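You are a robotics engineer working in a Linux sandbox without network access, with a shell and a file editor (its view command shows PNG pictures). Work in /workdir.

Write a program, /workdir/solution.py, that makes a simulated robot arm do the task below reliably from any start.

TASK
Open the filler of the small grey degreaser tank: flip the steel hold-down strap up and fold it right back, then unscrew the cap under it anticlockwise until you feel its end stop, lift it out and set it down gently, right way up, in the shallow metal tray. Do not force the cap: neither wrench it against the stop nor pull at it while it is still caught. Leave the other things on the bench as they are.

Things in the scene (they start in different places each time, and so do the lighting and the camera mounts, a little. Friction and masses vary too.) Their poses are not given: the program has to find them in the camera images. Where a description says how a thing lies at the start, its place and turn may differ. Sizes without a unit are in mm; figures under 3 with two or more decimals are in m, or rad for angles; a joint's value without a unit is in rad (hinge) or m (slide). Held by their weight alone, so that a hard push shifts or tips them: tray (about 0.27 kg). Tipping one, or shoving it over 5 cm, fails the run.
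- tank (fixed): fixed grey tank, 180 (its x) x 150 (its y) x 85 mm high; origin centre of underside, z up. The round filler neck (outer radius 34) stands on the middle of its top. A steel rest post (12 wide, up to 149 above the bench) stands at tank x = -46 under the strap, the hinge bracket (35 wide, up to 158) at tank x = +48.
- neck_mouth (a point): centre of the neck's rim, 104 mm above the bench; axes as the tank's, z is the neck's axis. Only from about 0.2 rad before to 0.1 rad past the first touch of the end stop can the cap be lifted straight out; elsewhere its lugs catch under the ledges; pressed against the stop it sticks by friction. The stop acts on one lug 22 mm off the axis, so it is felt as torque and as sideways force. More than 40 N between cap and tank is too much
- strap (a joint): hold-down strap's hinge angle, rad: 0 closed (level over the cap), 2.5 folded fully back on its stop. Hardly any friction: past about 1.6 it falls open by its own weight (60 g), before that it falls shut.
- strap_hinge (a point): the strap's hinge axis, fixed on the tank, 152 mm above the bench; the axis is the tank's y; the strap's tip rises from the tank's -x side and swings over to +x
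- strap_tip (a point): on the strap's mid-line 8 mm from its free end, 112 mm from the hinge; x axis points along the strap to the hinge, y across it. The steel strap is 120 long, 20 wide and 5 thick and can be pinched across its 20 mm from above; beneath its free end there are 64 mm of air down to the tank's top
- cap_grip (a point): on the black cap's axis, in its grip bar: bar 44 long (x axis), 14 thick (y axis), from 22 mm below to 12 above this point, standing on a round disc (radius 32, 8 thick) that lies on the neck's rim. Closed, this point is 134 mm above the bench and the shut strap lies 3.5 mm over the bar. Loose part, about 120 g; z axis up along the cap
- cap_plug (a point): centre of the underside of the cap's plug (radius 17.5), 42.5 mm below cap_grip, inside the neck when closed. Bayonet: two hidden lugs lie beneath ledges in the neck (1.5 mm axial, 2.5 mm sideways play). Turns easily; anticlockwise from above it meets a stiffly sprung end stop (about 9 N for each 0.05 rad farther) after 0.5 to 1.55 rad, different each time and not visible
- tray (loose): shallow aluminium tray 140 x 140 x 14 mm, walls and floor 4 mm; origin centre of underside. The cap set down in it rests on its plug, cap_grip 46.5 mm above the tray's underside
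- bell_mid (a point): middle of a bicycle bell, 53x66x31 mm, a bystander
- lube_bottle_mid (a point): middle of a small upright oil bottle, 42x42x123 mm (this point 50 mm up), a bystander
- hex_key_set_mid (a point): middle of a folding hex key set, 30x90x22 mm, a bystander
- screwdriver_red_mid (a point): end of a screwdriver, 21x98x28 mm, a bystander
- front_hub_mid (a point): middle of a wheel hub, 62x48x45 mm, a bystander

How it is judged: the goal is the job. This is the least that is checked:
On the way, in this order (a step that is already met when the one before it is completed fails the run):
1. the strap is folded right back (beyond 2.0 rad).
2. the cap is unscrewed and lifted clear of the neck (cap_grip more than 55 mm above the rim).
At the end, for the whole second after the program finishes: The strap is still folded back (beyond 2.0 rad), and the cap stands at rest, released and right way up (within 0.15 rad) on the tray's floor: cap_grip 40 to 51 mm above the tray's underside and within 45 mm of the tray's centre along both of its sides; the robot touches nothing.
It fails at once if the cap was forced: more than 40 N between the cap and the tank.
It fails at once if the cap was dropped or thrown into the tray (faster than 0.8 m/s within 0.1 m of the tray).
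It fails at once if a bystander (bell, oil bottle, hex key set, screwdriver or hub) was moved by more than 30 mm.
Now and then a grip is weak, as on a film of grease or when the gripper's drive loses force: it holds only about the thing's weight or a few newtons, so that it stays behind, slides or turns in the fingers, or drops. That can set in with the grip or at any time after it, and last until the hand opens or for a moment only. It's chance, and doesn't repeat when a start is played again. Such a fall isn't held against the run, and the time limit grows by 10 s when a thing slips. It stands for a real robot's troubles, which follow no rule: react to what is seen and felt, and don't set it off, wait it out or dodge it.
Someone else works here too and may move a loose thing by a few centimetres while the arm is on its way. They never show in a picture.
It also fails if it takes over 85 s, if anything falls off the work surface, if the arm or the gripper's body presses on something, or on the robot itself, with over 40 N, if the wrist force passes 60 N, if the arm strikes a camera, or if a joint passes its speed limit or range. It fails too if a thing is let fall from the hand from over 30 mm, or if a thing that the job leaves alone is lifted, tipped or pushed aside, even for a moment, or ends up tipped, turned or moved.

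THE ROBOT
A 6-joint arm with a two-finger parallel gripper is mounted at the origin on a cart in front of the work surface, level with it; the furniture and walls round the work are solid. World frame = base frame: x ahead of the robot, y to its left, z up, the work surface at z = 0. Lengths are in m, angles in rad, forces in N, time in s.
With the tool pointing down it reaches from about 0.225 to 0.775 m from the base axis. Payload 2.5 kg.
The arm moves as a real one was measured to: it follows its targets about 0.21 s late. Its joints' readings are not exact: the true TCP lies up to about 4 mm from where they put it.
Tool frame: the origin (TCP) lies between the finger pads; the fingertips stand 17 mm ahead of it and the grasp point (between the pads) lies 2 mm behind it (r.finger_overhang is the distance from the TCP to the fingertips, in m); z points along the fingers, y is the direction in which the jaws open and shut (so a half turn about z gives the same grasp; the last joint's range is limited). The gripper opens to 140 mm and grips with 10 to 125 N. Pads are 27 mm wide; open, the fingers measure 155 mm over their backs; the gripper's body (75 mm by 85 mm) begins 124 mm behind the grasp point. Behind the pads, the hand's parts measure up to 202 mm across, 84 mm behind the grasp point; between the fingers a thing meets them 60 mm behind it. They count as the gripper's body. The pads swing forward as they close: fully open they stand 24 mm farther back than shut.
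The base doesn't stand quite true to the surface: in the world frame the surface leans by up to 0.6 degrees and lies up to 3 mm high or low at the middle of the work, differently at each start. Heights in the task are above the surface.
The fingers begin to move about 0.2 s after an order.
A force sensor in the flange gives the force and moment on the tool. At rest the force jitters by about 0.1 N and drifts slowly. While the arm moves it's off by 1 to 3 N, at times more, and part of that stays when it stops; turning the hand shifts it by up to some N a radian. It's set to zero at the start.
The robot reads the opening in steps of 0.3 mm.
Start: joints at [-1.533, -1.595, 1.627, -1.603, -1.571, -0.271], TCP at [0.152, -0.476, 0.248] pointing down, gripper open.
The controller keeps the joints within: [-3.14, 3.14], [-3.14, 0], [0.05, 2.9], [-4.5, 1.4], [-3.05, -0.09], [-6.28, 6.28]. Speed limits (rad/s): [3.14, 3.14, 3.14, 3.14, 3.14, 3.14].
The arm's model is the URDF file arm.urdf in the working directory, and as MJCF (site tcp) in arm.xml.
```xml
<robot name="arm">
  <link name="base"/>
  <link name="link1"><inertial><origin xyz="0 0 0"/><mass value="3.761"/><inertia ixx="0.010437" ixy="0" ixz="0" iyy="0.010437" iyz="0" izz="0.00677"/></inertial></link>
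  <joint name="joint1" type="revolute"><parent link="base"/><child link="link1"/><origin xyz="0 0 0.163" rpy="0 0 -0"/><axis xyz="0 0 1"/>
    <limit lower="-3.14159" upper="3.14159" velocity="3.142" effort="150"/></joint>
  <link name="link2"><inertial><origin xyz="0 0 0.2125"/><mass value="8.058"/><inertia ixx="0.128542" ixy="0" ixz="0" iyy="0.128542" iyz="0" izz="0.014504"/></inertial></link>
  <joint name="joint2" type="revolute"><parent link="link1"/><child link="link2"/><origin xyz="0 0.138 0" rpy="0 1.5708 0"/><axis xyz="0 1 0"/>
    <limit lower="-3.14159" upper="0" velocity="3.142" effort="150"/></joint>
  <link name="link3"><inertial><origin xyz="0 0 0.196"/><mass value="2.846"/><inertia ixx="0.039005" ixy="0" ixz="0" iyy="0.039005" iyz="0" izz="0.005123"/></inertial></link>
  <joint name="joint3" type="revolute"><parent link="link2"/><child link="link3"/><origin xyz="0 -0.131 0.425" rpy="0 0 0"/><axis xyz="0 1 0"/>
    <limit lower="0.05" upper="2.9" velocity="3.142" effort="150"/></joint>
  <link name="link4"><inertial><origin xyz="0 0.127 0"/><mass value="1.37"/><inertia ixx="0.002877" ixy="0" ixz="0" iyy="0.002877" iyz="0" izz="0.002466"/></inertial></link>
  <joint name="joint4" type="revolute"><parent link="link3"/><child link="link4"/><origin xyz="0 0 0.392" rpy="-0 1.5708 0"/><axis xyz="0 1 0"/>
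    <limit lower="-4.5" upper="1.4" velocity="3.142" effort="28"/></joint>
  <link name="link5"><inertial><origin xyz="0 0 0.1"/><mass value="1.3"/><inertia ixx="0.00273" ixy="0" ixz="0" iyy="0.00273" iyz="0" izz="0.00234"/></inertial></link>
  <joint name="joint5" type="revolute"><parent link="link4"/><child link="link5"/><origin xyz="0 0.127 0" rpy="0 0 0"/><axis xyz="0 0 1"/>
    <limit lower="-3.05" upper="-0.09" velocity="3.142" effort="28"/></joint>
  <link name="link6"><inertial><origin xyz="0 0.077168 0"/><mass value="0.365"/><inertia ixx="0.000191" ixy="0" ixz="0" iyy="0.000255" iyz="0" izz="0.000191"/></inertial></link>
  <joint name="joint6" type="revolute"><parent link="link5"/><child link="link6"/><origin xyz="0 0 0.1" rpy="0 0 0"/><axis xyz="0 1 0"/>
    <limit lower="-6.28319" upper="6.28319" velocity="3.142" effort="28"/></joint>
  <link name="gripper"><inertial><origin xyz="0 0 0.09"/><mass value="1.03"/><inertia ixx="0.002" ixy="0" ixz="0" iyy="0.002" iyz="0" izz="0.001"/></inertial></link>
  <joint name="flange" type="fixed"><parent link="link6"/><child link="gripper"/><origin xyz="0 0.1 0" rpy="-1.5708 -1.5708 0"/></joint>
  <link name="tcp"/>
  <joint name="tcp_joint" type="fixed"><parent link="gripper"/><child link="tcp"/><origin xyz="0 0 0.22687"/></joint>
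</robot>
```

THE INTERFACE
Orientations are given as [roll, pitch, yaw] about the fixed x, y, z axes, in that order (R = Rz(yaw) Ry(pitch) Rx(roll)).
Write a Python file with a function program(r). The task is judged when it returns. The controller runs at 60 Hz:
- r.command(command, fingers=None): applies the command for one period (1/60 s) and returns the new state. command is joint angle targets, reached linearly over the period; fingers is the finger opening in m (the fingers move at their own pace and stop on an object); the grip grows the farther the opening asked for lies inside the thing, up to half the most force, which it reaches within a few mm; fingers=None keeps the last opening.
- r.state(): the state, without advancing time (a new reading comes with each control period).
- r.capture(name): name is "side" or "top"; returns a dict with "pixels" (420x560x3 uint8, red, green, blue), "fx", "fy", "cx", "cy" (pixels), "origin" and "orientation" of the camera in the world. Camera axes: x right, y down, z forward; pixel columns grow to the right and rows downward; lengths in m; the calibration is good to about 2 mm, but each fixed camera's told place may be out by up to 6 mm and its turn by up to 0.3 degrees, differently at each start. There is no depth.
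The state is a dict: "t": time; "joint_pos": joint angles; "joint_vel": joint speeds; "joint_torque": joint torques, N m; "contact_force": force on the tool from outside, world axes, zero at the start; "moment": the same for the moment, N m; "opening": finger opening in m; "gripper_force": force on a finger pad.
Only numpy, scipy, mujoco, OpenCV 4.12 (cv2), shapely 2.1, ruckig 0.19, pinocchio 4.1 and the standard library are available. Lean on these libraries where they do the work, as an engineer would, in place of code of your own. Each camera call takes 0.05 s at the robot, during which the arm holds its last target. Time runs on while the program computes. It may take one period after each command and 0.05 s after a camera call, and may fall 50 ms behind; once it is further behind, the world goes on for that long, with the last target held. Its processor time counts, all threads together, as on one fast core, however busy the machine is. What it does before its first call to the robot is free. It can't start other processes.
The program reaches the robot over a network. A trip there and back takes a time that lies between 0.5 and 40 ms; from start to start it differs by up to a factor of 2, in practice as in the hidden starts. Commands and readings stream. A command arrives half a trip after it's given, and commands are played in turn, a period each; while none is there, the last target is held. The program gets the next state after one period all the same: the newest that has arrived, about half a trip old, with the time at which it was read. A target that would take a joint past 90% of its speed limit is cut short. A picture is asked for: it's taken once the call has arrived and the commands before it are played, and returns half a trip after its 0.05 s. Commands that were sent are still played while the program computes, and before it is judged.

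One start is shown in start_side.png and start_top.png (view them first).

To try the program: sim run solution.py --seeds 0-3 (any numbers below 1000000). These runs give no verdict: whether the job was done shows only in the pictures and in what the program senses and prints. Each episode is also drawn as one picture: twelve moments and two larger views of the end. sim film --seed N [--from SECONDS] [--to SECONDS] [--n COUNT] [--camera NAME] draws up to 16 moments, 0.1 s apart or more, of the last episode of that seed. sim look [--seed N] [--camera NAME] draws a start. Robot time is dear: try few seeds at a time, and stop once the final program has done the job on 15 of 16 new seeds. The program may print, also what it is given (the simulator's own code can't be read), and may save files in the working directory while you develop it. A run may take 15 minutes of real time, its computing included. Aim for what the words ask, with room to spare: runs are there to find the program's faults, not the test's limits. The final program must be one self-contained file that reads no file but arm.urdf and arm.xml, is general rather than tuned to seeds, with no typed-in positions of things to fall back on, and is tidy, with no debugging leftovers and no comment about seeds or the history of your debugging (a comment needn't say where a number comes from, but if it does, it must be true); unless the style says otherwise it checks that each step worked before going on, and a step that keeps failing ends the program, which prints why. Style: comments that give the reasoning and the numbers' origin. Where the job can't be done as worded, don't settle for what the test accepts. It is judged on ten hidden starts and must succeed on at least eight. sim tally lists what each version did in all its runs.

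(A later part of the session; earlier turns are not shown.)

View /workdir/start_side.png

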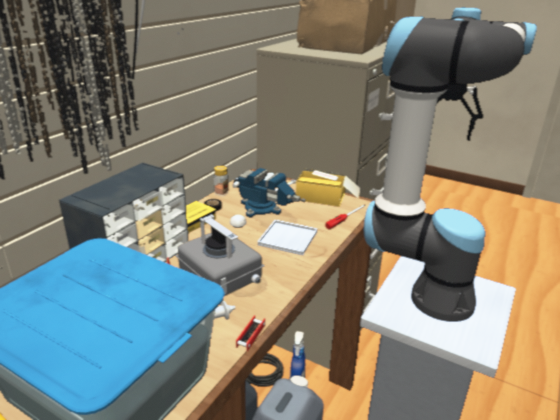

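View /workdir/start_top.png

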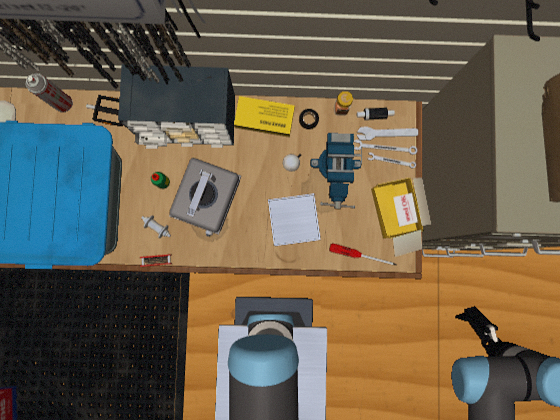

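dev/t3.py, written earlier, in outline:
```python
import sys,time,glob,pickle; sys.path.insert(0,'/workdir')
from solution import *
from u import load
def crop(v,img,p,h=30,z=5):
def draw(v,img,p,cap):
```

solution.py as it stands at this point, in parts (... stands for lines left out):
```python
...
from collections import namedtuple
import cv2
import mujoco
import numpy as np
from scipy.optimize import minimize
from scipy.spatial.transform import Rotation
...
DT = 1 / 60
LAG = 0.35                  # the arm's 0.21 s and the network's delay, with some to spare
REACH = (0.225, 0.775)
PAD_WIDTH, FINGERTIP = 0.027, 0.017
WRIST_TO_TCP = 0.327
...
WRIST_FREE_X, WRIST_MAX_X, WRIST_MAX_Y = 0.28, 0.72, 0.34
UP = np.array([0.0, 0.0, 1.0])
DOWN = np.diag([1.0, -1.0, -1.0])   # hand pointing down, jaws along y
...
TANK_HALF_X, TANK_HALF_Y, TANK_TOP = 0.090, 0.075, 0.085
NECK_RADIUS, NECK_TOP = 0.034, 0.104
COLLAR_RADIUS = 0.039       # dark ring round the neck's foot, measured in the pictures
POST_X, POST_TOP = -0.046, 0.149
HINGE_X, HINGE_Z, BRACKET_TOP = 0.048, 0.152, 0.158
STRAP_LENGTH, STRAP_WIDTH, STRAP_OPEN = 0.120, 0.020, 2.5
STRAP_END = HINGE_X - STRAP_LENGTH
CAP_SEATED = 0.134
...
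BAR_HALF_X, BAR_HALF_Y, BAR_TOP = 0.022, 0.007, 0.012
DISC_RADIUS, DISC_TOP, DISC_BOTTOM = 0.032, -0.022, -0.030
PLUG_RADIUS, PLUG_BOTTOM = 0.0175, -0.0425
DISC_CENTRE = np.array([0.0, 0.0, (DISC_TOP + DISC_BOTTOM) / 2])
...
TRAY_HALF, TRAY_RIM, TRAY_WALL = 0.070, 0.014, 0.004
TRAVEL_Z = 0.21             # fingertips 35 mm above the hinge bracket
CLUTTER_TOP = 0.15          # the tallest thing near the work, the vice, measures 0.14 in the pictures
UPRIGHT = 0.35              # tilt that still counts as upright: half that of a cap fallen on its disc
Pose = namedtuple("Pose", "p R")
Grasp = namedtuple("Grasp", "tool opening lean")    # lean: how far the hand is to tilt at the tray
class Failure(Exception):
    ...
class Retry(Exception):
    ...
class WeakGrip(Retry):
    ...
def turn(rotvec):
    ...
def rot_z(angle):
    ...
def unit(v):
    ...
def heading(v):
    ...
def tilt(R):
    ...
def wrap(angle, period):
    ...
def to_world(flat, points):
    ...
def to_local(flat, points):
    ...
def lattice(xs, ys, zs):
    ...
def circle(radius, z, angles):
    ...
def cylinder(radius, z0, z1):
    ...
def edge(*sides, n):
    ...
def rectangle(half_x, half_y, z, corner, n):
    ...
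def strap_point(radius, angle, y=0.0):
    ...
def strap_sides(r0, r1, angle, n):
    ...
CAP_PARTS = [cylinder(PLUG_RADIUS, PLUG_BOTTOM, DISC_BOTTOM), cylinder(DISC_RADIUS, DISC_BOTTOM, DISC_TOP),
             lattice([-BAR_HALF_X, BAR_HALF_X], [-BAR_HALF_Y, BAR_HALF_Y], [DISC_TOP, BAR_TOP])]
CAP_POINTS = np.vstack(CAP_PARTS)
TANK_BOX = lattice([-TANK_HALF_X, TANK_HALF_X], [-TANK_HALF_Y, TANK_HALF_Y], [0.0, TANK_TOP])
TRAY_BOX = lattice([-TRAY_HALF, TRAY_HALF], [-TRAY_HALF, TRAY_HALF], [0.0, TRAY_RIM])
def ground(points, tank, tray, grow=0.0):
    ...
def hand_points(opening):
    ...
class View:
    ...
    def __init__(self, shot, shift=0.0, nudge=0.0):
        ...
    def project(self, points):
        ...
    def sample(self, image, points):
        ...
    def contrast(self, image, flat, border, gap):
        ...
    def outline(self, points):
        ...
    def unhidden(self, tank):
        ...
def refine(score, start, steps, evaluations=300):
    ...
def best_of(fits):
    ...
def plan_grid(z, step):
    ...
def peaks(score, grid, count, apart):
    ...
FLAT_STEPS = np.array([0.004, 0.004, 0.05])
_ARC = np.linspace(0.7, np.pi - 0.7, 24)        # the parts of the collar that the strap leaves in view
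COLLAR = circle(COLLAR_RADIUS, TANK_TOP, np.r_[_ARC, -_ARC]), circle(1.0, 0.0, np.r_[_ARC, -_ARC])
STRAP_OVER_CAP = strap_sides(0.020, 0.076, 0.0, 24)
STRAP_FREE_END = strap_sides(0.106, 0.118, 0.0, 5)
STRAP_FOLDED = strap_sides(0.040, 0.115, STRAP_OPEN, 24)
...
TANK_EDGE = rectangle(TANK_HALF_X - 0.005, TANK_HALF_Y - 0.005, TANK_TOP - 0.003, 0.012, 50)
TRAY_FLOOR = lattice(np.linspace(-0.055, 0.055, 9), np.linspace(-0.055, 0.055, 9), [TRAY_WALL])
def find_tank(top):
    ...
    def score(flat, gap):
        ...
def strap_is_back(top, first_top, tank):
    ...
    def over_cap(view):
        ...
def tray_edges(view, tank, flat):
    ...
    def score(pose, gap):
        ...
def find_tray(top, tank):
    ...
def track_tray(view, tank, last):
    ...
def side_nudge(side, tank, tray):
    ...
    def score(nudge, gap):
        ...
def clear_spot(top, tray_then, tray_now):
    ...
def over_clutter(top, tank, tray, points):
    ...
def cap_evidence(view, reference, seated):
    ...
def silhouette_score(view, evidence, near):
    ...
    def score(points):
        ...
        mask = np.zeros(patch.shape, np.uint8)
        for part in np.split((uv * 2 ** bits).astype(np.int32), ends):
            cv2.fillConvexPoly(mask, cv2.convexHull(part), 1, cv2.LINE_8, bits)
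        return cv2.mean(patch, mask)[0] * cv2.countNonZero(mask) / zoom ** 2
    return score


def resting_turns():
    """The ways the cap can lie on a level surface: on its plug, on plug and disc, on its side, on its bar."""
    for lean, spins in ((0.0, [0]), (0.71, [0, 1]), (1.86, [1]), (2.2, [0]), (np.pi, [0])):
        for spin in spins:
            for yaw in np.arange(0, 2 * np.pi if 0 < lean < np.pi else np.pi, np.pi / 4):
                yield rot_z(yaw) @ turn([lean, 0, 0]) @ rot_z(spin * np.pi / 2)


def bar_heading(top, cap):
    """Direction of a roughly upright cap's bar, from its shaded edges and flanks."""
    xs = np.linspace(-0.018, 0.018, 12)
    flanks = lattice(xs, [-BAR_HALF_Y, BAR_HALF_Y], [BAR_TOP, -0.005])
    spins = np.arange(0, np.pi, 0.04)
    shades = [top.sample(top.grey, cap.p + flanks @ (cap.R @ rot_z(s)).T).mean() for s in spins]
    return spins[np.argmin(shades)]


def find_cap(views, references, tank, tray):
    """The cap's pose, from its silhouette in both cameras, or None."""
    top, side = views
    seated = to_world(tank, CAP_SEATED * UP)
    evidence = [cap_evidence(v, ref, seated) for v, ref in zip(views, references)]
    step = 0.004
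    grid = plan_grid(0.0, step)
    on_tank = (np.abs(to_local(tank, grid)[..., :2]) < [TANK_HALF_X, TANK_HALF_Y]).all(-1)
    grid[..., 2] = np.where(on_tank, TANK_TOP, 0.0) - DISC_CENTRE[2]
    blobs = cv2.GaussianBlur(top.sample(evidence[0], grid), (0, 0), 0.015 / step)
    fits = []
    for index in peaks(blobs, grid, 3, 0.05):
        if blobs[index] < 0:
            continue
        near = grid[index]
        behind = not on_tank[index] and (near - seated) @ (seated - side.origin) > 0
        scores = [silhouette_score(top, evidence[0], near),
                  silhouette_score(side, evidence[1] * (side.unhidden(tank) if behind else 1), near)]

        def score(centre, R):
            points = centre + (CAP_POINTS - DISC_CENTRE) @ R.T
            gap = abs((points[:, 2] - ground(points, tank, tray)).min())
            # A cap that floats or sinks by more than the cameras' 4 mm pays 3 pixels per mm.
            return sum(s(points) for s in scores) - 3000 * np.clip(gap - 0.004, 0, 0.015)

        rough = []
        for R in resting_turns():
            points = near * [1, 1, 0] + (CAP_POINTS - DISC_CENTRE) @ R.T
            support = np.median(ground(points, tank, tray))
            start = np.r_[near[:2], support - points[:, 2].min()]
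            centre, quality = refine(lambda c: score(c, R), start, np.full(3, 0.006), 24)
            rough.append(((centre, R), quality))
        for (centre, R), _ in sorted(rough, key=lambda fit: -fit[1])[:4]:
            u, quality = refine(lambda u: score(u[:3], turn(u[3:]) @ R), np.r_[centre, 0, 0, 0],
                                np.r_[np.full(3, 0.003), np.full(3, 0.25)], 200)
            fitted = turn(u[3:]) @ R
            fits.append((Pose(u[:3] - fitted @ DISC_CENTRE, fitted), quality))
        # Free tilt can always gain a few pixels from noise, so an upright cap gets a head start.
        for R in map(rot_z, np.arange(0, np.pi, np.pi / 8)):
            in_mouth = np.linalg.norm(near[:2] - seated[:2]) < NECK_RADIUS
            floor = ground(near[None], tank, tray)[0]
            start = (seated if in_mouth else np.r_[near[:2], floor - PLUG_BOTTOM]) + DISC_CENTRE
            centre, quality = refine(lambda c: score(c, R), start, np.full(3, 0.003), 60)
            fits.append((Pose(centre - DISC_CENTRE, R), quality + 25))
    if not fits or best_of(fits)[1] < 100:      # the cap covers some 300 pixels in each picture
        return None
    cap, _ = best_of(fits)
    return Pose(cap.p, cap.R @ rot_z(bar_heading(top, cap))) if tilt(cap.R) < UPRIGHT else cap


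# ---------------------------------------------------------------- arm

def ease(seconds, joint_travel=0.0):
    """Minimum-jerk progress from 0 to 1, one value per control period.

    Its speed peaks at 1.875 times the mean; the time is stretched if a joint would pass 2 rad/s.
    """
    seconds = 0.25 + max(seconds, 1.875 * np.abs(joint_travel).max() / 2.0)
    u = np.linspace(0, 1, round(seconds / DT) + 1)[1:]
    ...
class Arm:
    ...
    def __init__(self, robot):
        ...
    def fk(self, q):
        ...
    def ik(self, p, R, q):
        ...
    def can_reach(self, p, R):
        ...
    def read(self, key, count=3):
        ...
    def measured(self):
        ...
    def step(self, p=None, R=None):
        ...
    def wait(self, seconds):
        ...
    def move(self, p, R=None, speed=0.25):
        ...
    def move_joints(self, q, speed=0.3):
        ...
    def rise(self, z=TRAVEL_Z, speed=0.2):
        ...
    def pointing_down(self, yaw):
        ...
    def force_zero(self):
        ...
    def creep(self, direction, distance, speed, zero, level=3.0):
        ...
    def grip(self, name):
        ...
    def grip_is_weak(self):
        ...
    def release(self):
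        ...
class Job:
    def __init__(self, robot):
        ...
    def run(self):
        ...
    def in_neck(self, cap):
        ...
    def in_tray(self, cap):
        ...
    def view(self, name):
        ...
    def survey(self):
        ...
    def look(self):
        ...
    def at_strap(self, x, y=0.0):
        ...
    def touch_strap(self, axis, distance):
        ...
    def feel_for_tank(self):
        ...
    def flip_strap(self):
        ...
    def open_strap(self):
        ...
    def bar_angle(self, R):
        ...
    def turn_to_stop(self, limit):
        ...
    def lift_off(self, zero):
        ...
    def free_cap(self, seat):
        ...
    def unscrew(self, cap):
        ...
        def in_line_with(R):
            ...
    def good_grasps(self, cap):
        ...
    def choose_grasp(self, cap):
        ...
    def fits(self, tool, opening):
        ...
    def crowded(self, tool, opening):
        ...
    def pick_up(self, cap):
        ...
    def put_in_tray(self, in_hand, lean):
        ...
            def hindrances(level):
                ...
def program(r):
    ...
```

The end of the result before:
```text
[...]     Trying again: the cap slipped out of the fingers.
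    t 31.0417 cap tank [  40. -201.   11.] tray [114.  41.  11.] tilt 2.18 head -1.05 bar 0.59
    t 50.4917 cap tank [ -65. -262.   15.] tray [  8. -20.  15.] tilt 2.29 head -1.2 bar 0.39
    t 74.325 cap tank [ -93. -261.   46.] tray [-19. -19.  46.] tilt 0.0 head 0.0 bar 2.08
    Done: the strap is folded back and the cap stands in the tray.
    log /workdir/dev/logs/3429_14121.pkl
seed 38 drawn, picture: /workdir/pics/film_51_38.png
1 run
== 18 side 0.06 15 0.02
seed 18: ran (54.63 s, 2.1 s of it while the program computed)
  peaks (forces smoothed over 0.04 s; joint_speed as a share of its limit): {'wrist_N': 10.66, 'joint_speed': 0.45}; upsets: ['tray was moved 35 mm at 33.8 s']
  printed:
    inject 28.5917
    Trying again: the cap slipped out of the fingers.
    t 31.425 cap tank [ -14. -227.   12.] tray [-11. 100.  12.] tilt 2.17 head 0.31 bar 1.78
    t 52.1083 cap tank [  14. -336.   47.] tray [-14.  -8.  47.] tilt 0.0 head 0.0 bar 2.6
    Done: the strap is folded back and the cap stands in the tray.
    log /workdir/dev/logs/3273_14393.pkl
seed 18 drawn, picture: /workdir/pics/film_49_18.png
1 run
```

```bash
cd /workdir/dev; cat > t6.py <<'E'
import sys,pickle; sys.path.insert(0,'/workdir')
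from solution import *
from t3 import draw,ev
rows=[]
for f in sys.argv[1:]:
    shots=pickle.load(open(f'logs/{f}.pkl','rb'))[1];sh=[s[2] for s in shots]
    v=View(sh[0]);tank=find_tank(v);tray=find_tray(v,tank);n=side_nudge(View(sh[1]),tank,tray)
    V=lambda i:View(sh[i],0.,n if shots[i][0]=='side' else 0.)
    se=to_world(tank,CAP_SEATED*UP)
    for a in [i for i in range(4,len(sh)) if shots[i][0]=='top']:
        tray=track_tray(V(a),tank,tray)[0]
        c=find_cap((V(a),V(a+1)),(V(2),V(3)),tank,tray);print(f,c.p.round(3),round(tilt(c.R),2))
        rows.append(np.hstack([draw(V(i),im,c.p,c) for i,r in((a,2),(a+1,3)) for im in (sh[i]['pixels'][...,::-1].copy(),ev(cap_evidence(V(i),V(r),se)))]))
cv2.imwrite('/tmp/a.png',np.vstack(rows))
E
python t6.py 3738_14232 3429_14121; python pl.py logs/3738_14232.pkl 31 52
```

View /tmp/a.png

View /tmp/p.png

```text
3738_14232 [ 0.613 -0.028  0.04 ] 0.0
3738_14232 [ 0.406 -0.012  0.015] 2.3
3738_14232 [ 0.389 -0.078  0.046] 0.0
3429_14121 [0.549 0.045 0.01 ] 2.21
3429_14121 [ 0.451 -0.028  0.016] 2.24
3429_14121 [ 0.422 -0.03   0.046] 0.0
```

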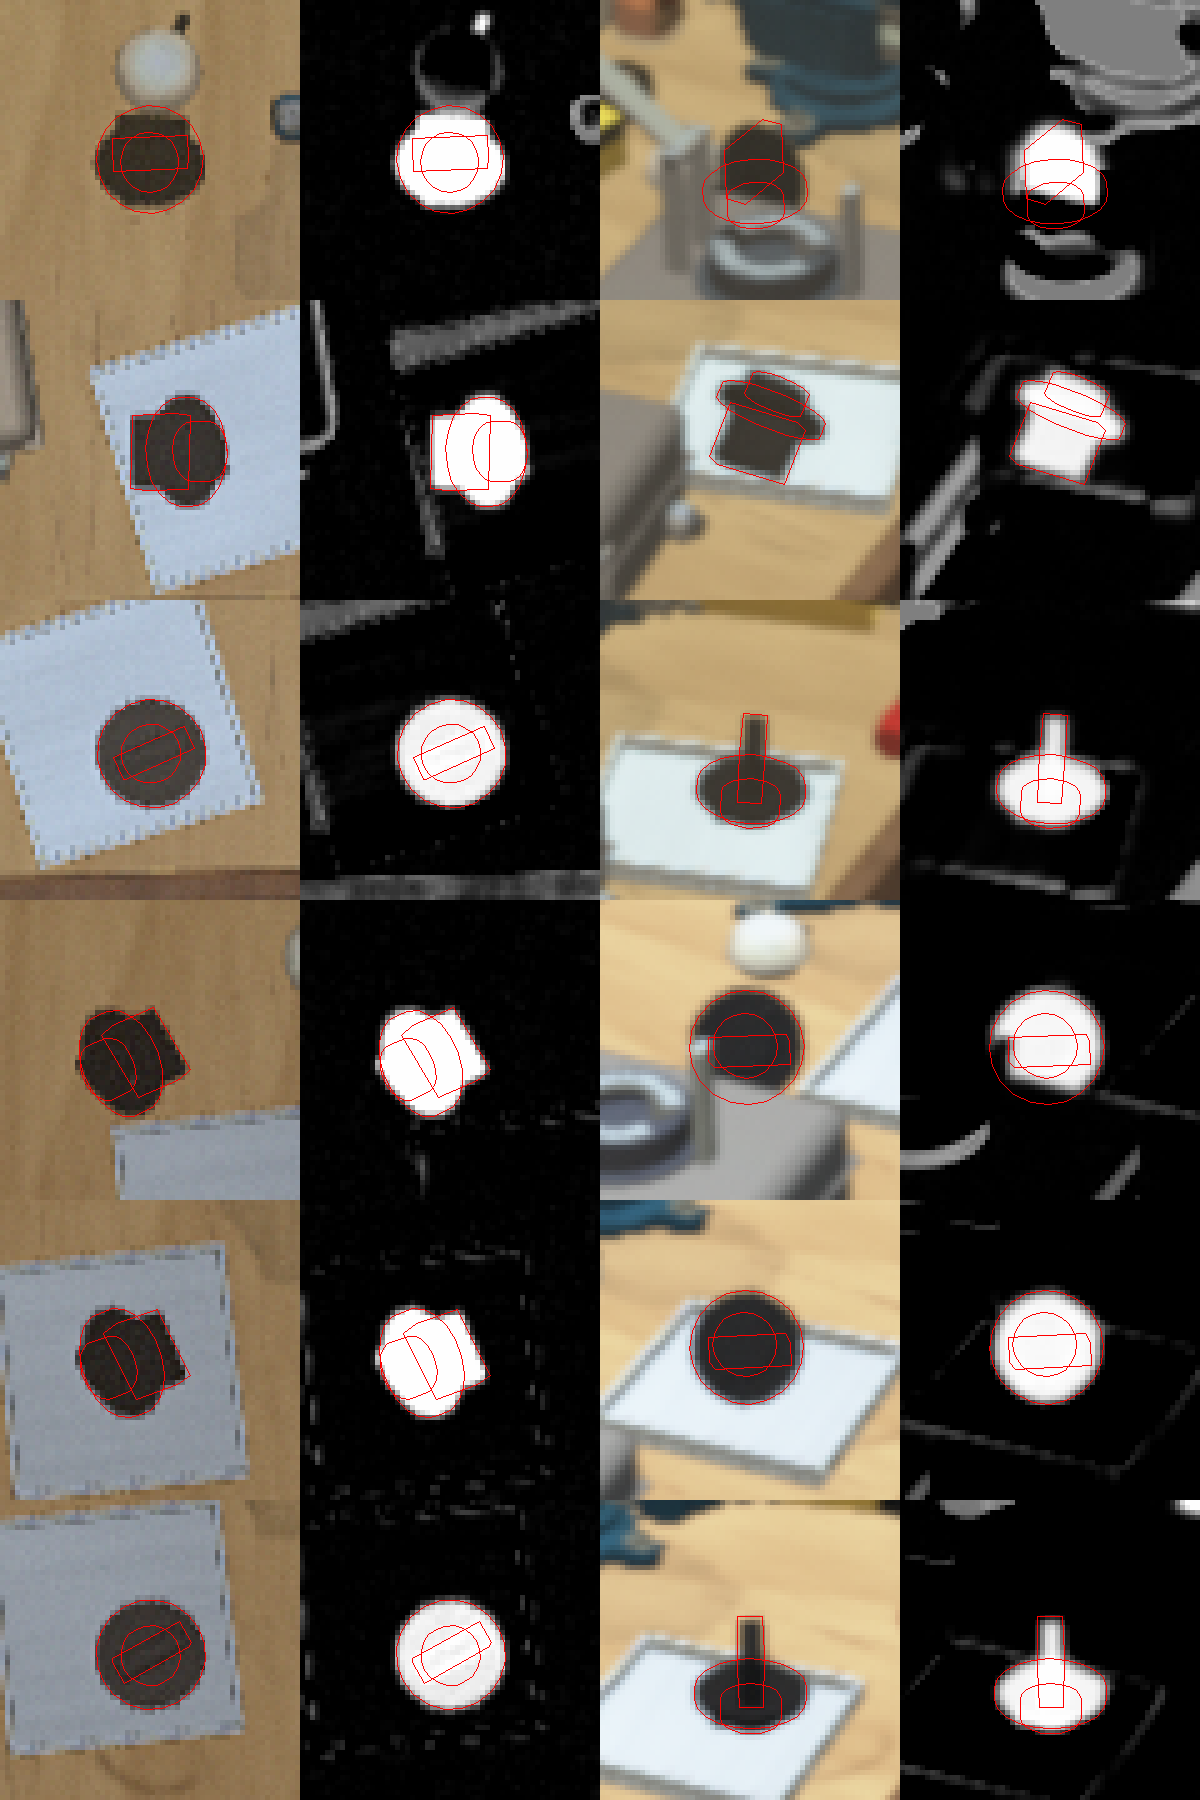

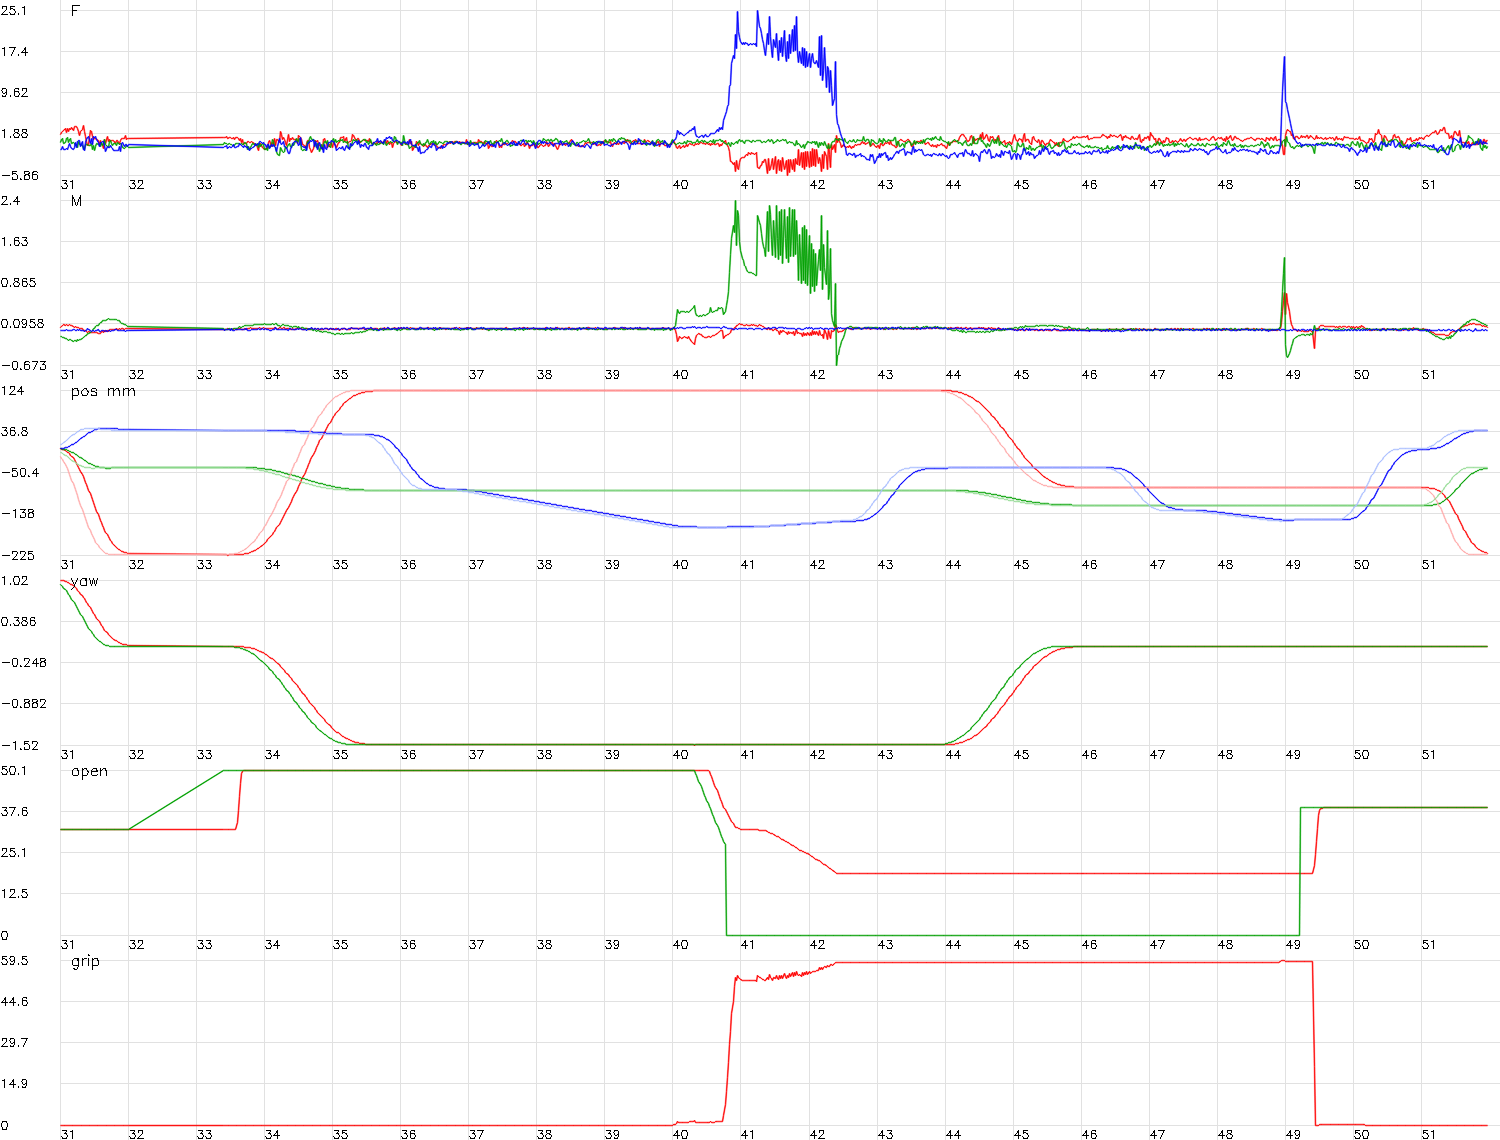

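```bash
cd /workdir/dev; sed -e 's/quality + 25))/quality))/' -e 's/^    cap, _ = best_of(fits)/    cap, _ = best_of(fits); print("   up %.0f tilted %.0f"%(max([q for c,q in fits if tilt(c.R)<UPRIGHT]),max([q for c,q in fits if tilt(c.R)>=UPRIGHT]+[0])),end=" ")/' ../solution.py > sol2.py; sed -e 's/from solution import \*/from t3 import draw,ev\nfrom sol2 import */' -e '/^from t3 import draw,ev$/d' t6.py > t7.py; sed -i 's/for a in \[i for i in range(4,len(sh)) if shots\[i\]\[0\]==.top.\]/for a in [i for i in range(2,len(sh)-1) if shots[i][0]=="top" and shots[i][1]["joint_pos"][1]<-2.1]/' t7.py; head -4 t7.py; python t7.py $(ls -t logs | head -15 | sed 's/.pkl//')
```

```text
import sys,pickle; sys.path.insert(0,'/workdir')
from t3 import draw,ev
from sol2 import *
rows=[]
   up 709 tilted 0 3429_14121 [0.487 0.241 0.128] 0.0
   up 473 tilted 501 3429_14121 [0.549 0.045 0.01 ] 2.21
   up 557 tilted 584 3429_14121 [ 0.451 -0.028  0.016] 2.24
   up 500 tilted 0 3429_14121 [ 0.424 -0.033  0.046] 0.15
   up 739 tilted 16 3738_14232 [0.492 0.138 0.129] 0.01
   up 418 tilted 431 3738_14232 [ 0.629 -0.028  0.012] 2.19
   up 485 tilted 525 3738_14232 [ 0.406 -0.012  0.015] 2.3
   up 498 tilted 56 3738_14232 [ 0.39  -0.08   0.046] 0.07
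   up 540 tilted 508 3273_14393 [0.515 0.118 0.132] 0.07
   up 402 tilted 455 3273_14393 [ 0.424 -0.091  0.013] 2.15
   up 496 tilted 0 3273_14393 [ 0.417 -0.206  0.047] 0.13
   up 697 tilted 671 3753_14382 [0.53  0.094 0.128] 0.0
   up 688 tilted 659 3753_14382 [0.531 0.093 0.128] 0.0
   up 544 tilted 2 3753_14382 [ 0.462 -0.115  0.044] 0.06
   up 597 tilted 0 3654_14322 [0.512 0.096 0.133] 0.12
   up 599 tilted 0 3654_14322 [0.511 0.096 0.134] 0.11
   up 598 tilted 0 3654_14322 [0.511 0.095 0.134] 0.12
   up 577 tilted 0 3654_14322 [0.512 0.094 0.134] 0.15
   up 511 tilted 0 3654_14322 [ 0.43  -0.169  0.045] 0.15
   up 762 tilted 0 3493_14316 [0.49  0.221 0.128] 0.0
   up 583 tilted 0 3493_14316 [0.449 0.02  0.04 ] 0.02
   up 545 tilted 0 3493_14316 [ 0.405 -0.128  0.044] 0.09
   up 642 tilted 18 3813_14520 [0.491 0.097 0.13 ] 0.02
   up 504 tilted 18 3813_14520 [ 0.445 -0.212  0.046] 0.11
   up 684 tilted 16 3245_14383 [0.49  0.054 0.131] 0.02
   up 699 tilted 16 3245_14383 [0.491 0.055 0.13 ] 0.01
   up 704 tilted 663 3245_14383 [0.491 0.055 0.13 ] 0.01
   up 500 tilted 40 3245_14383 [ 0.449 -0.123  0.044] 0.05
   up 794 tilted 98 3555_14385 [0.433 0.241 0.13 ] 0.01
   up 563 tilted 590 3555_14385 [0.442 0.046 0.015] 2.23
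   up 529 tilted 46 3555_14385 [0.429 0.019 0.045] 0.13
   up 648 tilted 186 3789_14387 [0.536 0.127 0.129] 0.01
   up 658 tilted 233 3789_14387 [0.535 0.126 0.129] 0.0
   up 523 tilted 278 3789_14387 [ 0.457 -0.129  0.045] 0.03
   up 474 tilted 450 3244_14343 [0.464 0.236 0.121] 0.05
   up 746 tilted 716 3244_14343 [0.464 0.236 0.126] 0.0
   up 588 tilted 2 3244_14343 [ 0.45  -0.032  0.045] 0.1
   up 644 tilted 7 3432_14478 [0.539 0.064 0.13 ] 0.0
   up 501 tilted 8 3432_14478 [ 0.445 -0.188  0.044] 0.13
   up 655 tilted 1 3662_14399 [0.464 0.183 0.13 ] 0.04
   up 436 tilted 0 3662_14399 [ 0.444 -0.156  0.045] 0.16
   up 628 tilted 0 3404_14449 [0.519 0.174 0.128] 0.0
   up 536 tilted 111 3404_14449 [ 0.426 -0.009  0.045] 0.19
   up 558 tilted 0 3402_14104 [0.504 0.194 0.13 ] 0.0
   up 546 tilted 0 3402_14104 [ 0.408 -0.075  0.044] 0.09
```

```bash
cd /workdir; python - <<'E'
s=open('solution.py').read()
def between(a,b,new):
    global s
    i=s.index(a);j=s.index(b,i)
    s=s[:i]+new+s[j:]
between('def resting_turns','# ---------------------------------------------------------------- arm','''def resting_turns():
    """The ways the cap can lie on a level surface, by its shape.

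    It stands on its plug, leans on plug and disc, lies on the disc's rim and the
    bar's short or long top edge, or stands on the bar.
    """
    for lean, spins in ((0.0, [0]), (0.71, [0, 1]), (1.86, [1]), (2.2, [0]), (np.pi, [0])):
        for spin in spins:
            for yaw in np.arange(0, 2 * np.pi if 0 < lean < np.pi else np.pi, np.pi / 4):
                yield rot_z(yaw) @ turn([lean, 0, 0]) @ rot_z(spin * np.pi / 2)


def fit_cap(silhouettes, near, tank, tray):
    """The cap's best pose close to near, and its score in pixels."""
    around_disc = CAP_POINTS - DISC_CENTRE

    def score(centre, R):
        points = centre + around_disc @ R.T
        gap = abs((points[:, 2] - ground(points, tank, tray)).min())
        # A cap that floats or sinks by more than the cameras' 4 mm pays 3 pixels per mm.
        return sum(silhouette(points) for silhouette in silhouettes) - 3000 * np.clip(gap - 0.004, 0, 0.015)

    starts = []
    for R in resting_turns():
        points = near * [1, 1, 0] + around_disc @ R.T
        starts.append((np.r_[near[:2], np.median(ground(points, tank, tray)) - points[:, 2].min()], R))
    if np.linalg.norm(near[:2] - tank[:2]) < NECK_RADIUS:
        seated = to_world(tank, CAP_SEATED * UP + DISC_CENTRE)
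        starts += [(seated, rot_z(yaw)) for yaw in np.arange(0, np.pi, np.pi / 8)]
    # Slide each start into place, then let the best few turn as well.
    rough = [(*refine(lambda c: score(c, R), start, np.full(3, 0.005), 30), R) for start, R in starts]
    fits = []
    for centre, _, R in sorted(rough, key=lambda fit: -fit[1])[:6]:
        u, quality = refine(lambda u: score(u[:3], turn(u[3:]) @ R), np.r_[centre, 0, 0, 0],
                            np.repeat([0.003, 0.25], 3), 200)
        fitted = turn(u[3:]) @ R
        fits.append((Pose(u[:3] - fitted @ DISC_CENTRE, fitted), quality))
    return best_of(fits)


def stand_upright(top, cap):
    """A nearly upright fit made exactly so, its bar turned to the shaded flanks in the top picture."""
    p = cap.p + cap.R @ DISC_CENTRE - DISC_CENTRE
    flanks = lattice(np.linspace(-0.018, 0.018, 12), [-BAR_HALF_Y, BAR_HALF_Y], [BAR_TOP, -0.005])
    turns = map(rot_z, np.arange(0, np.pi, 0.04))
    return Pose(p, min(turns, key=lambda R: top.sample(top.grey, p + flanks @ R.T).mean()))


def find_cap(views, references, tank, tray):
    """The cap's pose, from its silhouette in both cameras, or None."""
    top, side = views
    seated = to_world(tank, CAP_SEATED * UP)
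    in_top, in_side = (cap_evidence(view, reference, seated) for view, reference in zip(views, references))
    step = 0.004
    grid = plan_grid(0.0, step)
    on_tank = (np.abs(to_local(tank, grid)[..., :2]) < [TANK_HALF_X, TANK_HALF_Y]).all(-1)
    grid[..., 2] = np.where(on_tank, TANK_TOP, 0.0) - DISC_CENTRE[2]
    blobs = cv2.GaussianBlur(top.sample(in_top, grid), (0, 0), 0.015 / step)
    fits = [(None, 100)]        # the score to beat; the cap covers some 300 pixels in each picture
    for index in peaks(blobs, grid, 3, 0.05):
        if blobs[index] > 0:
            near = grid[index]
            behind_tank = not on_tank[index] and (near - seated) @ (seated - side.origin) > 0
            visible = side.unhidden(tank) if behind_tank else 1
            silhouettes = silhouette_score(top, in_top, near), silhouette_score(side, in_side * visible, near)
            fits.append(fit_cap(silhouettes, near, tank, tray))
    cap, _ = best_of(fits)
    return stand_upright(top, cap) if cap and tilt(cap.R) < UPRIGHT else cap


''')
open('solution.py','w').write(s)
E
cd dev; sed -i 's/from sol2 import/from solution import/' t7.py; sed -i 's/print(f,c.p.round(3),round(tilt(c.R),2))/print(f,c.p.round(3),round(tilt(c.R),2),round(heading(c.R[:,0]),2))/' t7.py; time python t7.py $(ls -t logs | head -20 | sed 's/.pkl//') | column -c 200; sed -n '/-- the job/,$p' ../solution.py
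```

```text
# ---------------------------------------------------------------- the job

class Job:
    def __init__(self, robot):
        self.robot = robot
        self.arm = Arm(robot)
        self.shift, self.nudge = np.zeros(3), np.zeros(2)
        self.tank = self.tray = None
        self.first_top = None       # the top view with the strap shut
        self.references = None      # both views with the strap back and the cap in the neck
        self.tray_seen = None       # a top view of the empty tray, and its pose then
        self.lookout = None         # joint angles from which to look
        self.exit_angle = None      # the bar's angle from shut at which the cap comes out

    def run(self):
        self.survey()
        self.feel_for_tank()
        self.references = self.open_strap()
        self.tray_seen = self.references[0], self.tray
        cap = Pose(to_world(self.tank, CAP_SEATED * UP), rot_z(self.tank[2]))
        for _ in range(5):
            try:
                self.put_in_tray(*(self.unscrew(cap) if self.in_neck(cap) else self.pick_up(cap)))
            except Retry as trouble:
                print(f"Trying again: {trouble}.")
            self.arm.release()
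            views = self.look()
            if not strap_is_back(views[0], self.first_top, self.tank):
                raise Failure("the strap is no longer folded back")
            cap = find_cap(views, self.references, self.tank, self.tray)
            if cap is None:
                raise Failure("the cap is nowhere to be seen")
            if self.in_tray(cap):
                return
        raise Failure("the cap is still not upright in the tray after five attempts")

    def in_neck(self, cap):
        return np.linalg.norm(cap.p[:2] - self.tank[:2]) < 0.009 and tilt(cap.R) < UPRIGHT

    def in_tray(self, cap):
        """Upright, with the plug well inside the walls."""
        return tilt(cap.R) < UPRIGHT and np.abs(to_local(self.tray, cap.p + cap.R @ DISC_CENTRE)[:2]).max() < 0.037

    # Looking.

    def view(self, name):
        return View(self.robot.capture(name), self.shift, self.nudge if name == "side" else 0.0)

    def survey(self):
        for _ in range(3):
            self.first_top, side = self.view("top"), self.view("side")
            self.tank = find_tank(self.first_top)
            self.tray = None if self.tank is None else find_tray(self.first_top, self.tank)
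            if self.tray is not None:
                break
        else:
            raise Failure(f"the {'tank' if self.tank is None else 'tray'} was not found in the top picture")
        self.nudge = side_nudge(side, self.tank, self.tray)
        # Drawn in this close to its base, the arm hides the work from neither camera.
        self.lookout = self.arm.ik(np.r_[0.27 * unit(self.tank[:2] + self.tray[:2]), 0.25], DOWN, self.arm.q)

    def look(self):
        """Draw back, take both pictures and bring the tray's pose up to date."""
        arm = self.arm
        arm.rise()
        arm.move(arm.p, arm.pointing_down(heading(arm.R[:, 0])))
        arm.move_joints(self.lookout)
        arm.wait(0.2)
        views = self.view("top"), self.view("side")
        self.tray, quality = track_tray(views[0], self.tank, self.tray)
        if quality < 0.35:
            self.tray = find_tray(views[0], self.tank)
            if self.tray is None:
                raise Failure("the tray has gone from view")
        return views

    # The strap.

    def at_strap(self, x, y=0.0):
        """Tool position with the fingertips 13 mm below the shut strap's middle."""
        return to_world(self.tank, [x, y, HINGE_Z + 0.004])

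    def touch_strap(self, axis, distance):
        """Move along one of the tank's axes until a finger meets the strap; returns the tool's coordinate."""
        direction = rot_z(self.tank[2])[:, axis]
        contact = self.arm.creep(direction, distance, 0.012, self.arm.force_zero())
        if contact is None:
            raise Failure("the strap was not felt where the camera saw it")
        self.arm.move(contact - 0.003 * direction)
        # The hand gives about 7 N/mm sideways, so it has bent 0.4 mm when the contact is noticed.
        return to_local(self.tank, contact)[axis] - 0.0004

    def feel_for_tank(self):
        """Touch the strap's side and its end, and shift all that was seen by the error found."""
        arm = self.arm
        slack = 0.018       # cameras and arm together can be this far out
        arm.fingers = STRAP_WIDTH + 2 * slack
        astride = self.at_strap(STRAP_END + 0.014)
        arm.move(np.r_[astride[:2], TRAVEL_Z], arm.pointing_down(self.tank[2]), speed=0.3)
        arm.move(astride, speed=0.1)
        y = self.touch_strap(1, 2 * slack + 0.004) - arm.read("opening") / 2 + STRAP_WIDTH / 2
        touching_end = STRAP_END - PAD_WIDTH / 2
        arm.move(self.at_strap(touching_end - slack, y), speed=0.1)
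        arm.fingers = 0.0
        arm.wait(0.25)
        x = self.touch_strap(0, 2 * slack + 0.004) - touching_end
        self.shift = rot_z(self.tank[2]) @ [x, y, 0.0]
        self.tank, self.tray = self.tank + self.shift, self.tray + self.shift
        self.first_top.origin += self.shift

    def flip_strap(self):
        """Pinch the strap lightly and lead it round its hinge; it pivots between the pads."""
        arm = self.arm
        radius = STRAP_LENGTH - 0.010
        pinch = self.at_strap(HINGE_X - radius)
        arm.release()
        if arm.p[2] > BRACKET_TOP + FINGERTIP:
            arm.move(np.r_[pinch[:2], TRAVEL_Z])
        arm.move(pinch, speed=0.1)
        arm.wait(0.1)
        arm.fingers = STRAP_WIDTH - 0.001       # about 12 N on each pad
        arm.wait(0.6)
        # Let go 0.2 rad short of the stop: the strap settles by itself, and the hand never loads the stop.
        for angle in (STRAP_OPEN - 0.2) * ease(2.8):
            arm.step(pinch + rot_z(self.tank[2]) @ (strap_point(radius, angle) - strap_point(radius, 0.0)))
        arm.wait(0.2)
        arm.release()
        arm.rise(arm.p[2] + 0.03)

    def open_strap(self):
        for _ in range(3):
            self.flip_strap()
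            views = self.look()
            if strap_is_back(views[0], self.first_top, self.tank):
                return views
            print("Trying again: the strap is not folded back.")
        raise Failure("the strap would not stay folded back")

    # The cap in the neck.

    def bar_angle(self, R):
        """Anticlockwise angle of a bar, or of the pads, from shut; the stop lies within 1.55 rad."""
        return wrap(heading(R[:, 0]) - self.tank[2] - 0.8, np.pi) + 0.8

    def turn_to_stop(self, limit):
        """Turn anticlockwise up to limit; returns the angle at which the stop was felt, or None.

        0.1 N m is 4.5 N on the lug. At 0.3 rad/s the arm's lag adds only a few N more.
        """
        arm = self.arm
        start = arm.R
        for angle in np.arange(0, limit - self.bar_angle(start), 0.3 * DT):
            arm.step(R=rot_z(angle) @ start)
            moment = arm.read("moment") - np.median([s["moment"] for s in arm.states[-70:-20]], 0)
            # A sideways force acts 0.25 m below the sensor: 3 N m is 12 N.
            stopped = moment[2] < -0.1 or np.hypot(*moment[:2]) > 3.0
            pried = arm.read("opening") > 2 * BAR_HALF_Y + 0.002
            if stopped or pried or arm.grip_is_weak():
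                arm.step(R=rot_z(-0.03) @ arm.measured().R)
                arm.step(R=arm.pointing_down(heading(arm.R[:, 0])))
                if not stopped:
                    raise WeakGrip("the grip on the cap gave way while turning")
                return self.bar_angle(arm.measured().R)
        return None

    def lift_off(self, zero):
        """Raise the cap by its plug's length. If it pulls back with 7 N (it weighs 1.2), put it back."""
        arm = self.arm
        start = arm.p
        free = arm.creep(UP, 0.014, 0.010, zero, level=7.0) is None
        weak = arm.grip_is_weak()
        if free and not weak:
            return True
        # A weakly held cap may have slid down, so the way back is by feel too.
        arm.creep(-UP, arm.p[2] - start[2], 0.010, zero)
        if weak:
            raise WeakGrip("the grip on the cap gave way while lifting")
        return False

    def free_cap(self, seat):
        """Grip the bar, turn it to its exit and lift the plug out of the neck."""
        arm = self.arm
        arm.move(seat, speed=0.1)
        zero = arm.force_zero()
        arm.grip("cap")
        arm.move(seat + 0.0007 * UP)        # floats the cap in the middle of its 1.5 mm of play
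        # The hand is springy, so the stop is felt about 0.1 rad past its first touch. The cap
        # is best lifted just short of that touch, where the lug is unloaded.
        for back_off in (0.125, 0.07, 0.18):
            stop = self.turn_to_stop(1.8 if self.exit_angle is None else self.exit_angle + 0.3)
            if stop is not None:
                self.exit_angle = stop - back_off
            elif self.exit_angle is None:
                raise Retry("no end stop was felt")
            arm.move(arm.p, arm.pointing_down(self.tank[2] + self.exit_angle))
            arm.wait(LAG)
            if self.lift_off(zero):
                return
            print("Trying again: the cap is still caught.")
        self.exit_angle = None
        raise Retry("the cap stays caught at its stop")

    def unscrew(self, cap):
        """Bring the cap out beside the tank. Returns what put_in_tray needs."""
        arm = self.arm

        def in_line_with(R):
            # Closing pads turn the bar into line with them, so they stay well short of the stop.
            return arm.pointing_down(self.tank[2] + np.clip(self.bar_angle(R) - 0.1, 0.0, self.exit_angle))

        # Fingertips 10 mm above the disc.
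        seat = to_world(self.tank, (CAP_SEATED + DISC_TOP + FINGERTIP + 0.010) * UP)
        arm.fingers = 0.04
        arm.move(np.r_[seat[:2], TRAVEL_Z], in_line_with(cap.R))
        for _ in range(4):
            try:
                self.free_cap(seat)
                break
            except WeakGrip as trouble:
                print(f"Gripping again: {trouble}.")
                arm.release()
                arm.move(arm.p, in_line_with(arm.R))
        else:
            raise Retry("the grip on the cap keeps giving way")
        # High enough to clear the rim even if the bar has slid to the fingertips; then out
        # sideways, between post and bracket, so that the cap is never higher than it need be.
        arm.move(seat + 0.046 * UP, speed=0.08)
        way_out = np.sign(to_local(self.tank, self.tray * [1, 1, 0])[1]) * (NECK_RADIUS + DISC_RADIUS)
        arm.move(to_world(self.tank, [0.0, way_out, arm.p[2]]), speed=0.15)
        return Pose(np.array([0.0, 0.0, seat[2] - CAP_SEATED]), DOWN), 0.0

    # A cap that lies somewhere else.

    def good_grasps(self, cap):
        """Grasps from which the cap can be stood up, best first."""
        fallen = tilt(cap.R)
        by_bar = Pose(cap.p + 0.005 * UP, self.arm.pointing_down(heading(cap.R[:, 1]) - np.pi / 2))
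        if fallen >= UPRIGHT:
            # Across the disc, with the jaws on the axis the cap has fallen about. By its shape it
            # rights itself from up to 1.28 rad; the hand leans one way to take it and the other
            # way, by 1 rad at most, to leave it at 0.7 rad or less if there is room.
            level = rot_z(heading(cap.R[:, 2])) @ DOWN
            wanted = np.clip(fallen - 0.7 - 1.0, 0.0, 0.5)
            for lean in (wanted, wanted / 2, 0.0):
                tool = Pose(cap.p + cap.R @ DISC_CENTRE, level @ turn([0, -lean, 0]))
                yield Grasp(tool, 0.09, np.clip(fallen - lean - 0.3, 0.0, 1.0))
        if fallen < 1.0:
            yield Grasp(by_bar, 0.05, 0.0)
            yield Grasp(by_bar, 0.035, 0.0)

    def choose_grasp(self, cap):
        centre = cap.p + cap.R @ DISC_CENTRE
        good = [g for g in self.good_grasps(cap) if self.fits(g.tool, g.opening)]
        # A cap that is hemmed in is first carried as it lies to the tray, where there is room.
        plain = [Grasp(Pose(centre + 0.005 * UP, self.arm.pointing_down(yaw)), 0.085, 0.0)
                 for yaw in np.arange(0, np.pi, np.pi / 12)]
        plain = [g for g in plain if self.fits(g.tool, g.opening)]
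        worth_moving = tilt(cap.R) >= UPRIGHT and np.abs(to_local(self.tray, centre)[:2]).max() > TRAY_HALF
        choices = good + plain if worth_moving else good or plain
        if not choices:
            raise Failure("the cap lies where the hand cannot take it")
        return min(choices, key=lambda g: self.crowded(g.tool, g.opening))

    def fits(self, tool, opening):
        """The hand can get there, and is clear of bench, tank and tray."""
        points = tool.p + hand_points(opening) @ tool.R.T
        clear = (points[:, 2] > ground(points, self.tank, self.tray, grow=0.003)).all()
        return clear and self.arm.can_reach(*tool)

    def crowded(self, tool, opening):
        """The hand might meet one of the other things on the bench."""
        top, tray = self.tray_seen
        return over_clutter(top, self.tank, tray, tool.p + hand_points(opening) @ tool.R.T)

    def pick_up(self, cap):
        """Lift a loose cap clear of everything. Returns what put_in_tray needs."""
        arm = self.arm
        tool, arm.fingers, lean = self.choose_grasp(cap)
        run_in = 0.08 if self.crowded(tool, arm.fingers) else 0.05      # the stretch that is covered by feel
        before = tool.p - run_in * tool.R[:, 2]
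        arm.move(np.r_[before[:2], max(before[2], TRAVEL_Z + 0.03)], rot_z(heading(tool.R[:, 1]) + np.pi / 2) @ DOWN)
        arm.move(before, tool.R, speed=0.15)
        contact = arm.creep(tool.R[:, 2], run_in, 0.025, arm.force_zero(), level=4.0)
        if contact is not None:
            arm.move(contact - 0.003 * tool.R[:, 2])
            if np.linalg.norm(contact - tool.p) > 0.012:
                raise Retry("the hand met something on its way to the cap")
        zero = arm.force_zero()
        arm.grip("cap")
        start = arm.p
        if not self.lift_off(zero):
            raise Retry("the cap is caught on something")
        in_hand = Pose((cap.p - start) @ tool.R, tool.R.T @ cap.R)
        # Over post and bracket, unless it starts well away from them.
        near_posts = np.linalg.norm(cap.p[:2] - self.tank[:2]) < 0.11
        arm.rise(BRACKET_TOP + 0.07 if near_posts else 0.17, speed=0.15)
        arm.move(arm.p, rot_z(heading(arm.R[:, 1]) + np.pi / 2) @ DOWN)
        return in_hand, lean

    # The tray.

    def put_in_tray(self, in_hand, lean):
        """Carry the cap (posed in_hand in the tool frame) over the tray and lower it until it touches."""
        arm = self.arm
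        bearing = heading(self.tray[:2])
        if lean:
            # Lean the hand out over the bench's front edge, on the side away from the tank.
            away = np.sign(wrap(heading(self.tank[:2]) - bearing, 2 * np.pi))
            levels = [rot_z(bearing + away * swing) @ DOWN for swing in (1.0, 0.75, 1.3)]

            def hindrances(level):
                tool = Pose(to_world(self.tray, 0.035 * UP), level @ turn([0, lean, 0]))
                return not self.fits(tool, 0.08), self.crowded(tool, 0.08)

            level = min(levels, key=hindrances)
        else:
            level = arm.pointing_down(0.0)      # the hand's wide way along the bench, clear of the tools behind
        R = level @ turn([0, lean, 0])
        cap_points = (in_hand.p + CAP_POINTS @ in_hand.R.T) @ R.T
        offset = R @ (in_hand.p + in_hand.R @ DISC_CENTRE) * [1, 1, 0]
        spot, _ = clear_spot(*self.tray_seen, self.tray)
        arm.move(spot - offset + arm.p[2] * UP, level, speed=0.17)
        arm.move(arm.p, R)

        # The tray may have been moved meanwhile, and only the side camera sees under the arm.
        tray, quality = track_tray(self.view("side"), self.tank, self.tray)
        if quality > 0.25:
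            self.tray = tray
        spot, room = clear_spot(*self.tray_seen, self.tray)
        down = spot - offset + (TRAY_WALL - cap_points[:, 2].min()) * UP
        arm.move(np.r_[down[:2], arm.p[2]], speed=0.1)

        # Go by feel from where a cap that has slid in the fingers could touch, or from above
        # the tools if room is short, and slowest over the 8 mm by which the floor's height is unsure.
        height = 0.028 if room > DISC_RADIUS + 0.004 else 0.07
        arm.move(down + height * UP, speed=0.13)
        zero = arm.force_zero()
        contact = arm.creep(-UP, height - 0.006, 0.018, zero)
        if contact is None:
            contact = arm.creep(-UP, 0.025, 0.006, zero, level=2.0)
        if contact is None:
            raise Retry("the tray's floor was not felt")
        if contact[2] > down[2] + 0.03:
            arm.rise(contact[2] + 0.01)
            raise Failure("something is in the way above the tray")
        arm.move(contact)


def program(r):
    try:
        Job(r).run()
        print("Done: the strap is folded back and the cap stands in the tray.")
    except Failure as why:
        print(f"Stopped: {why}.")
bash: column: command not found
Exception ignored on flushing sys.stdout:
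BrokenPipeError: [Errno 32] Broken pipe

real	1m39.177s
user	1m38.018s
sys	0m1.628s
```

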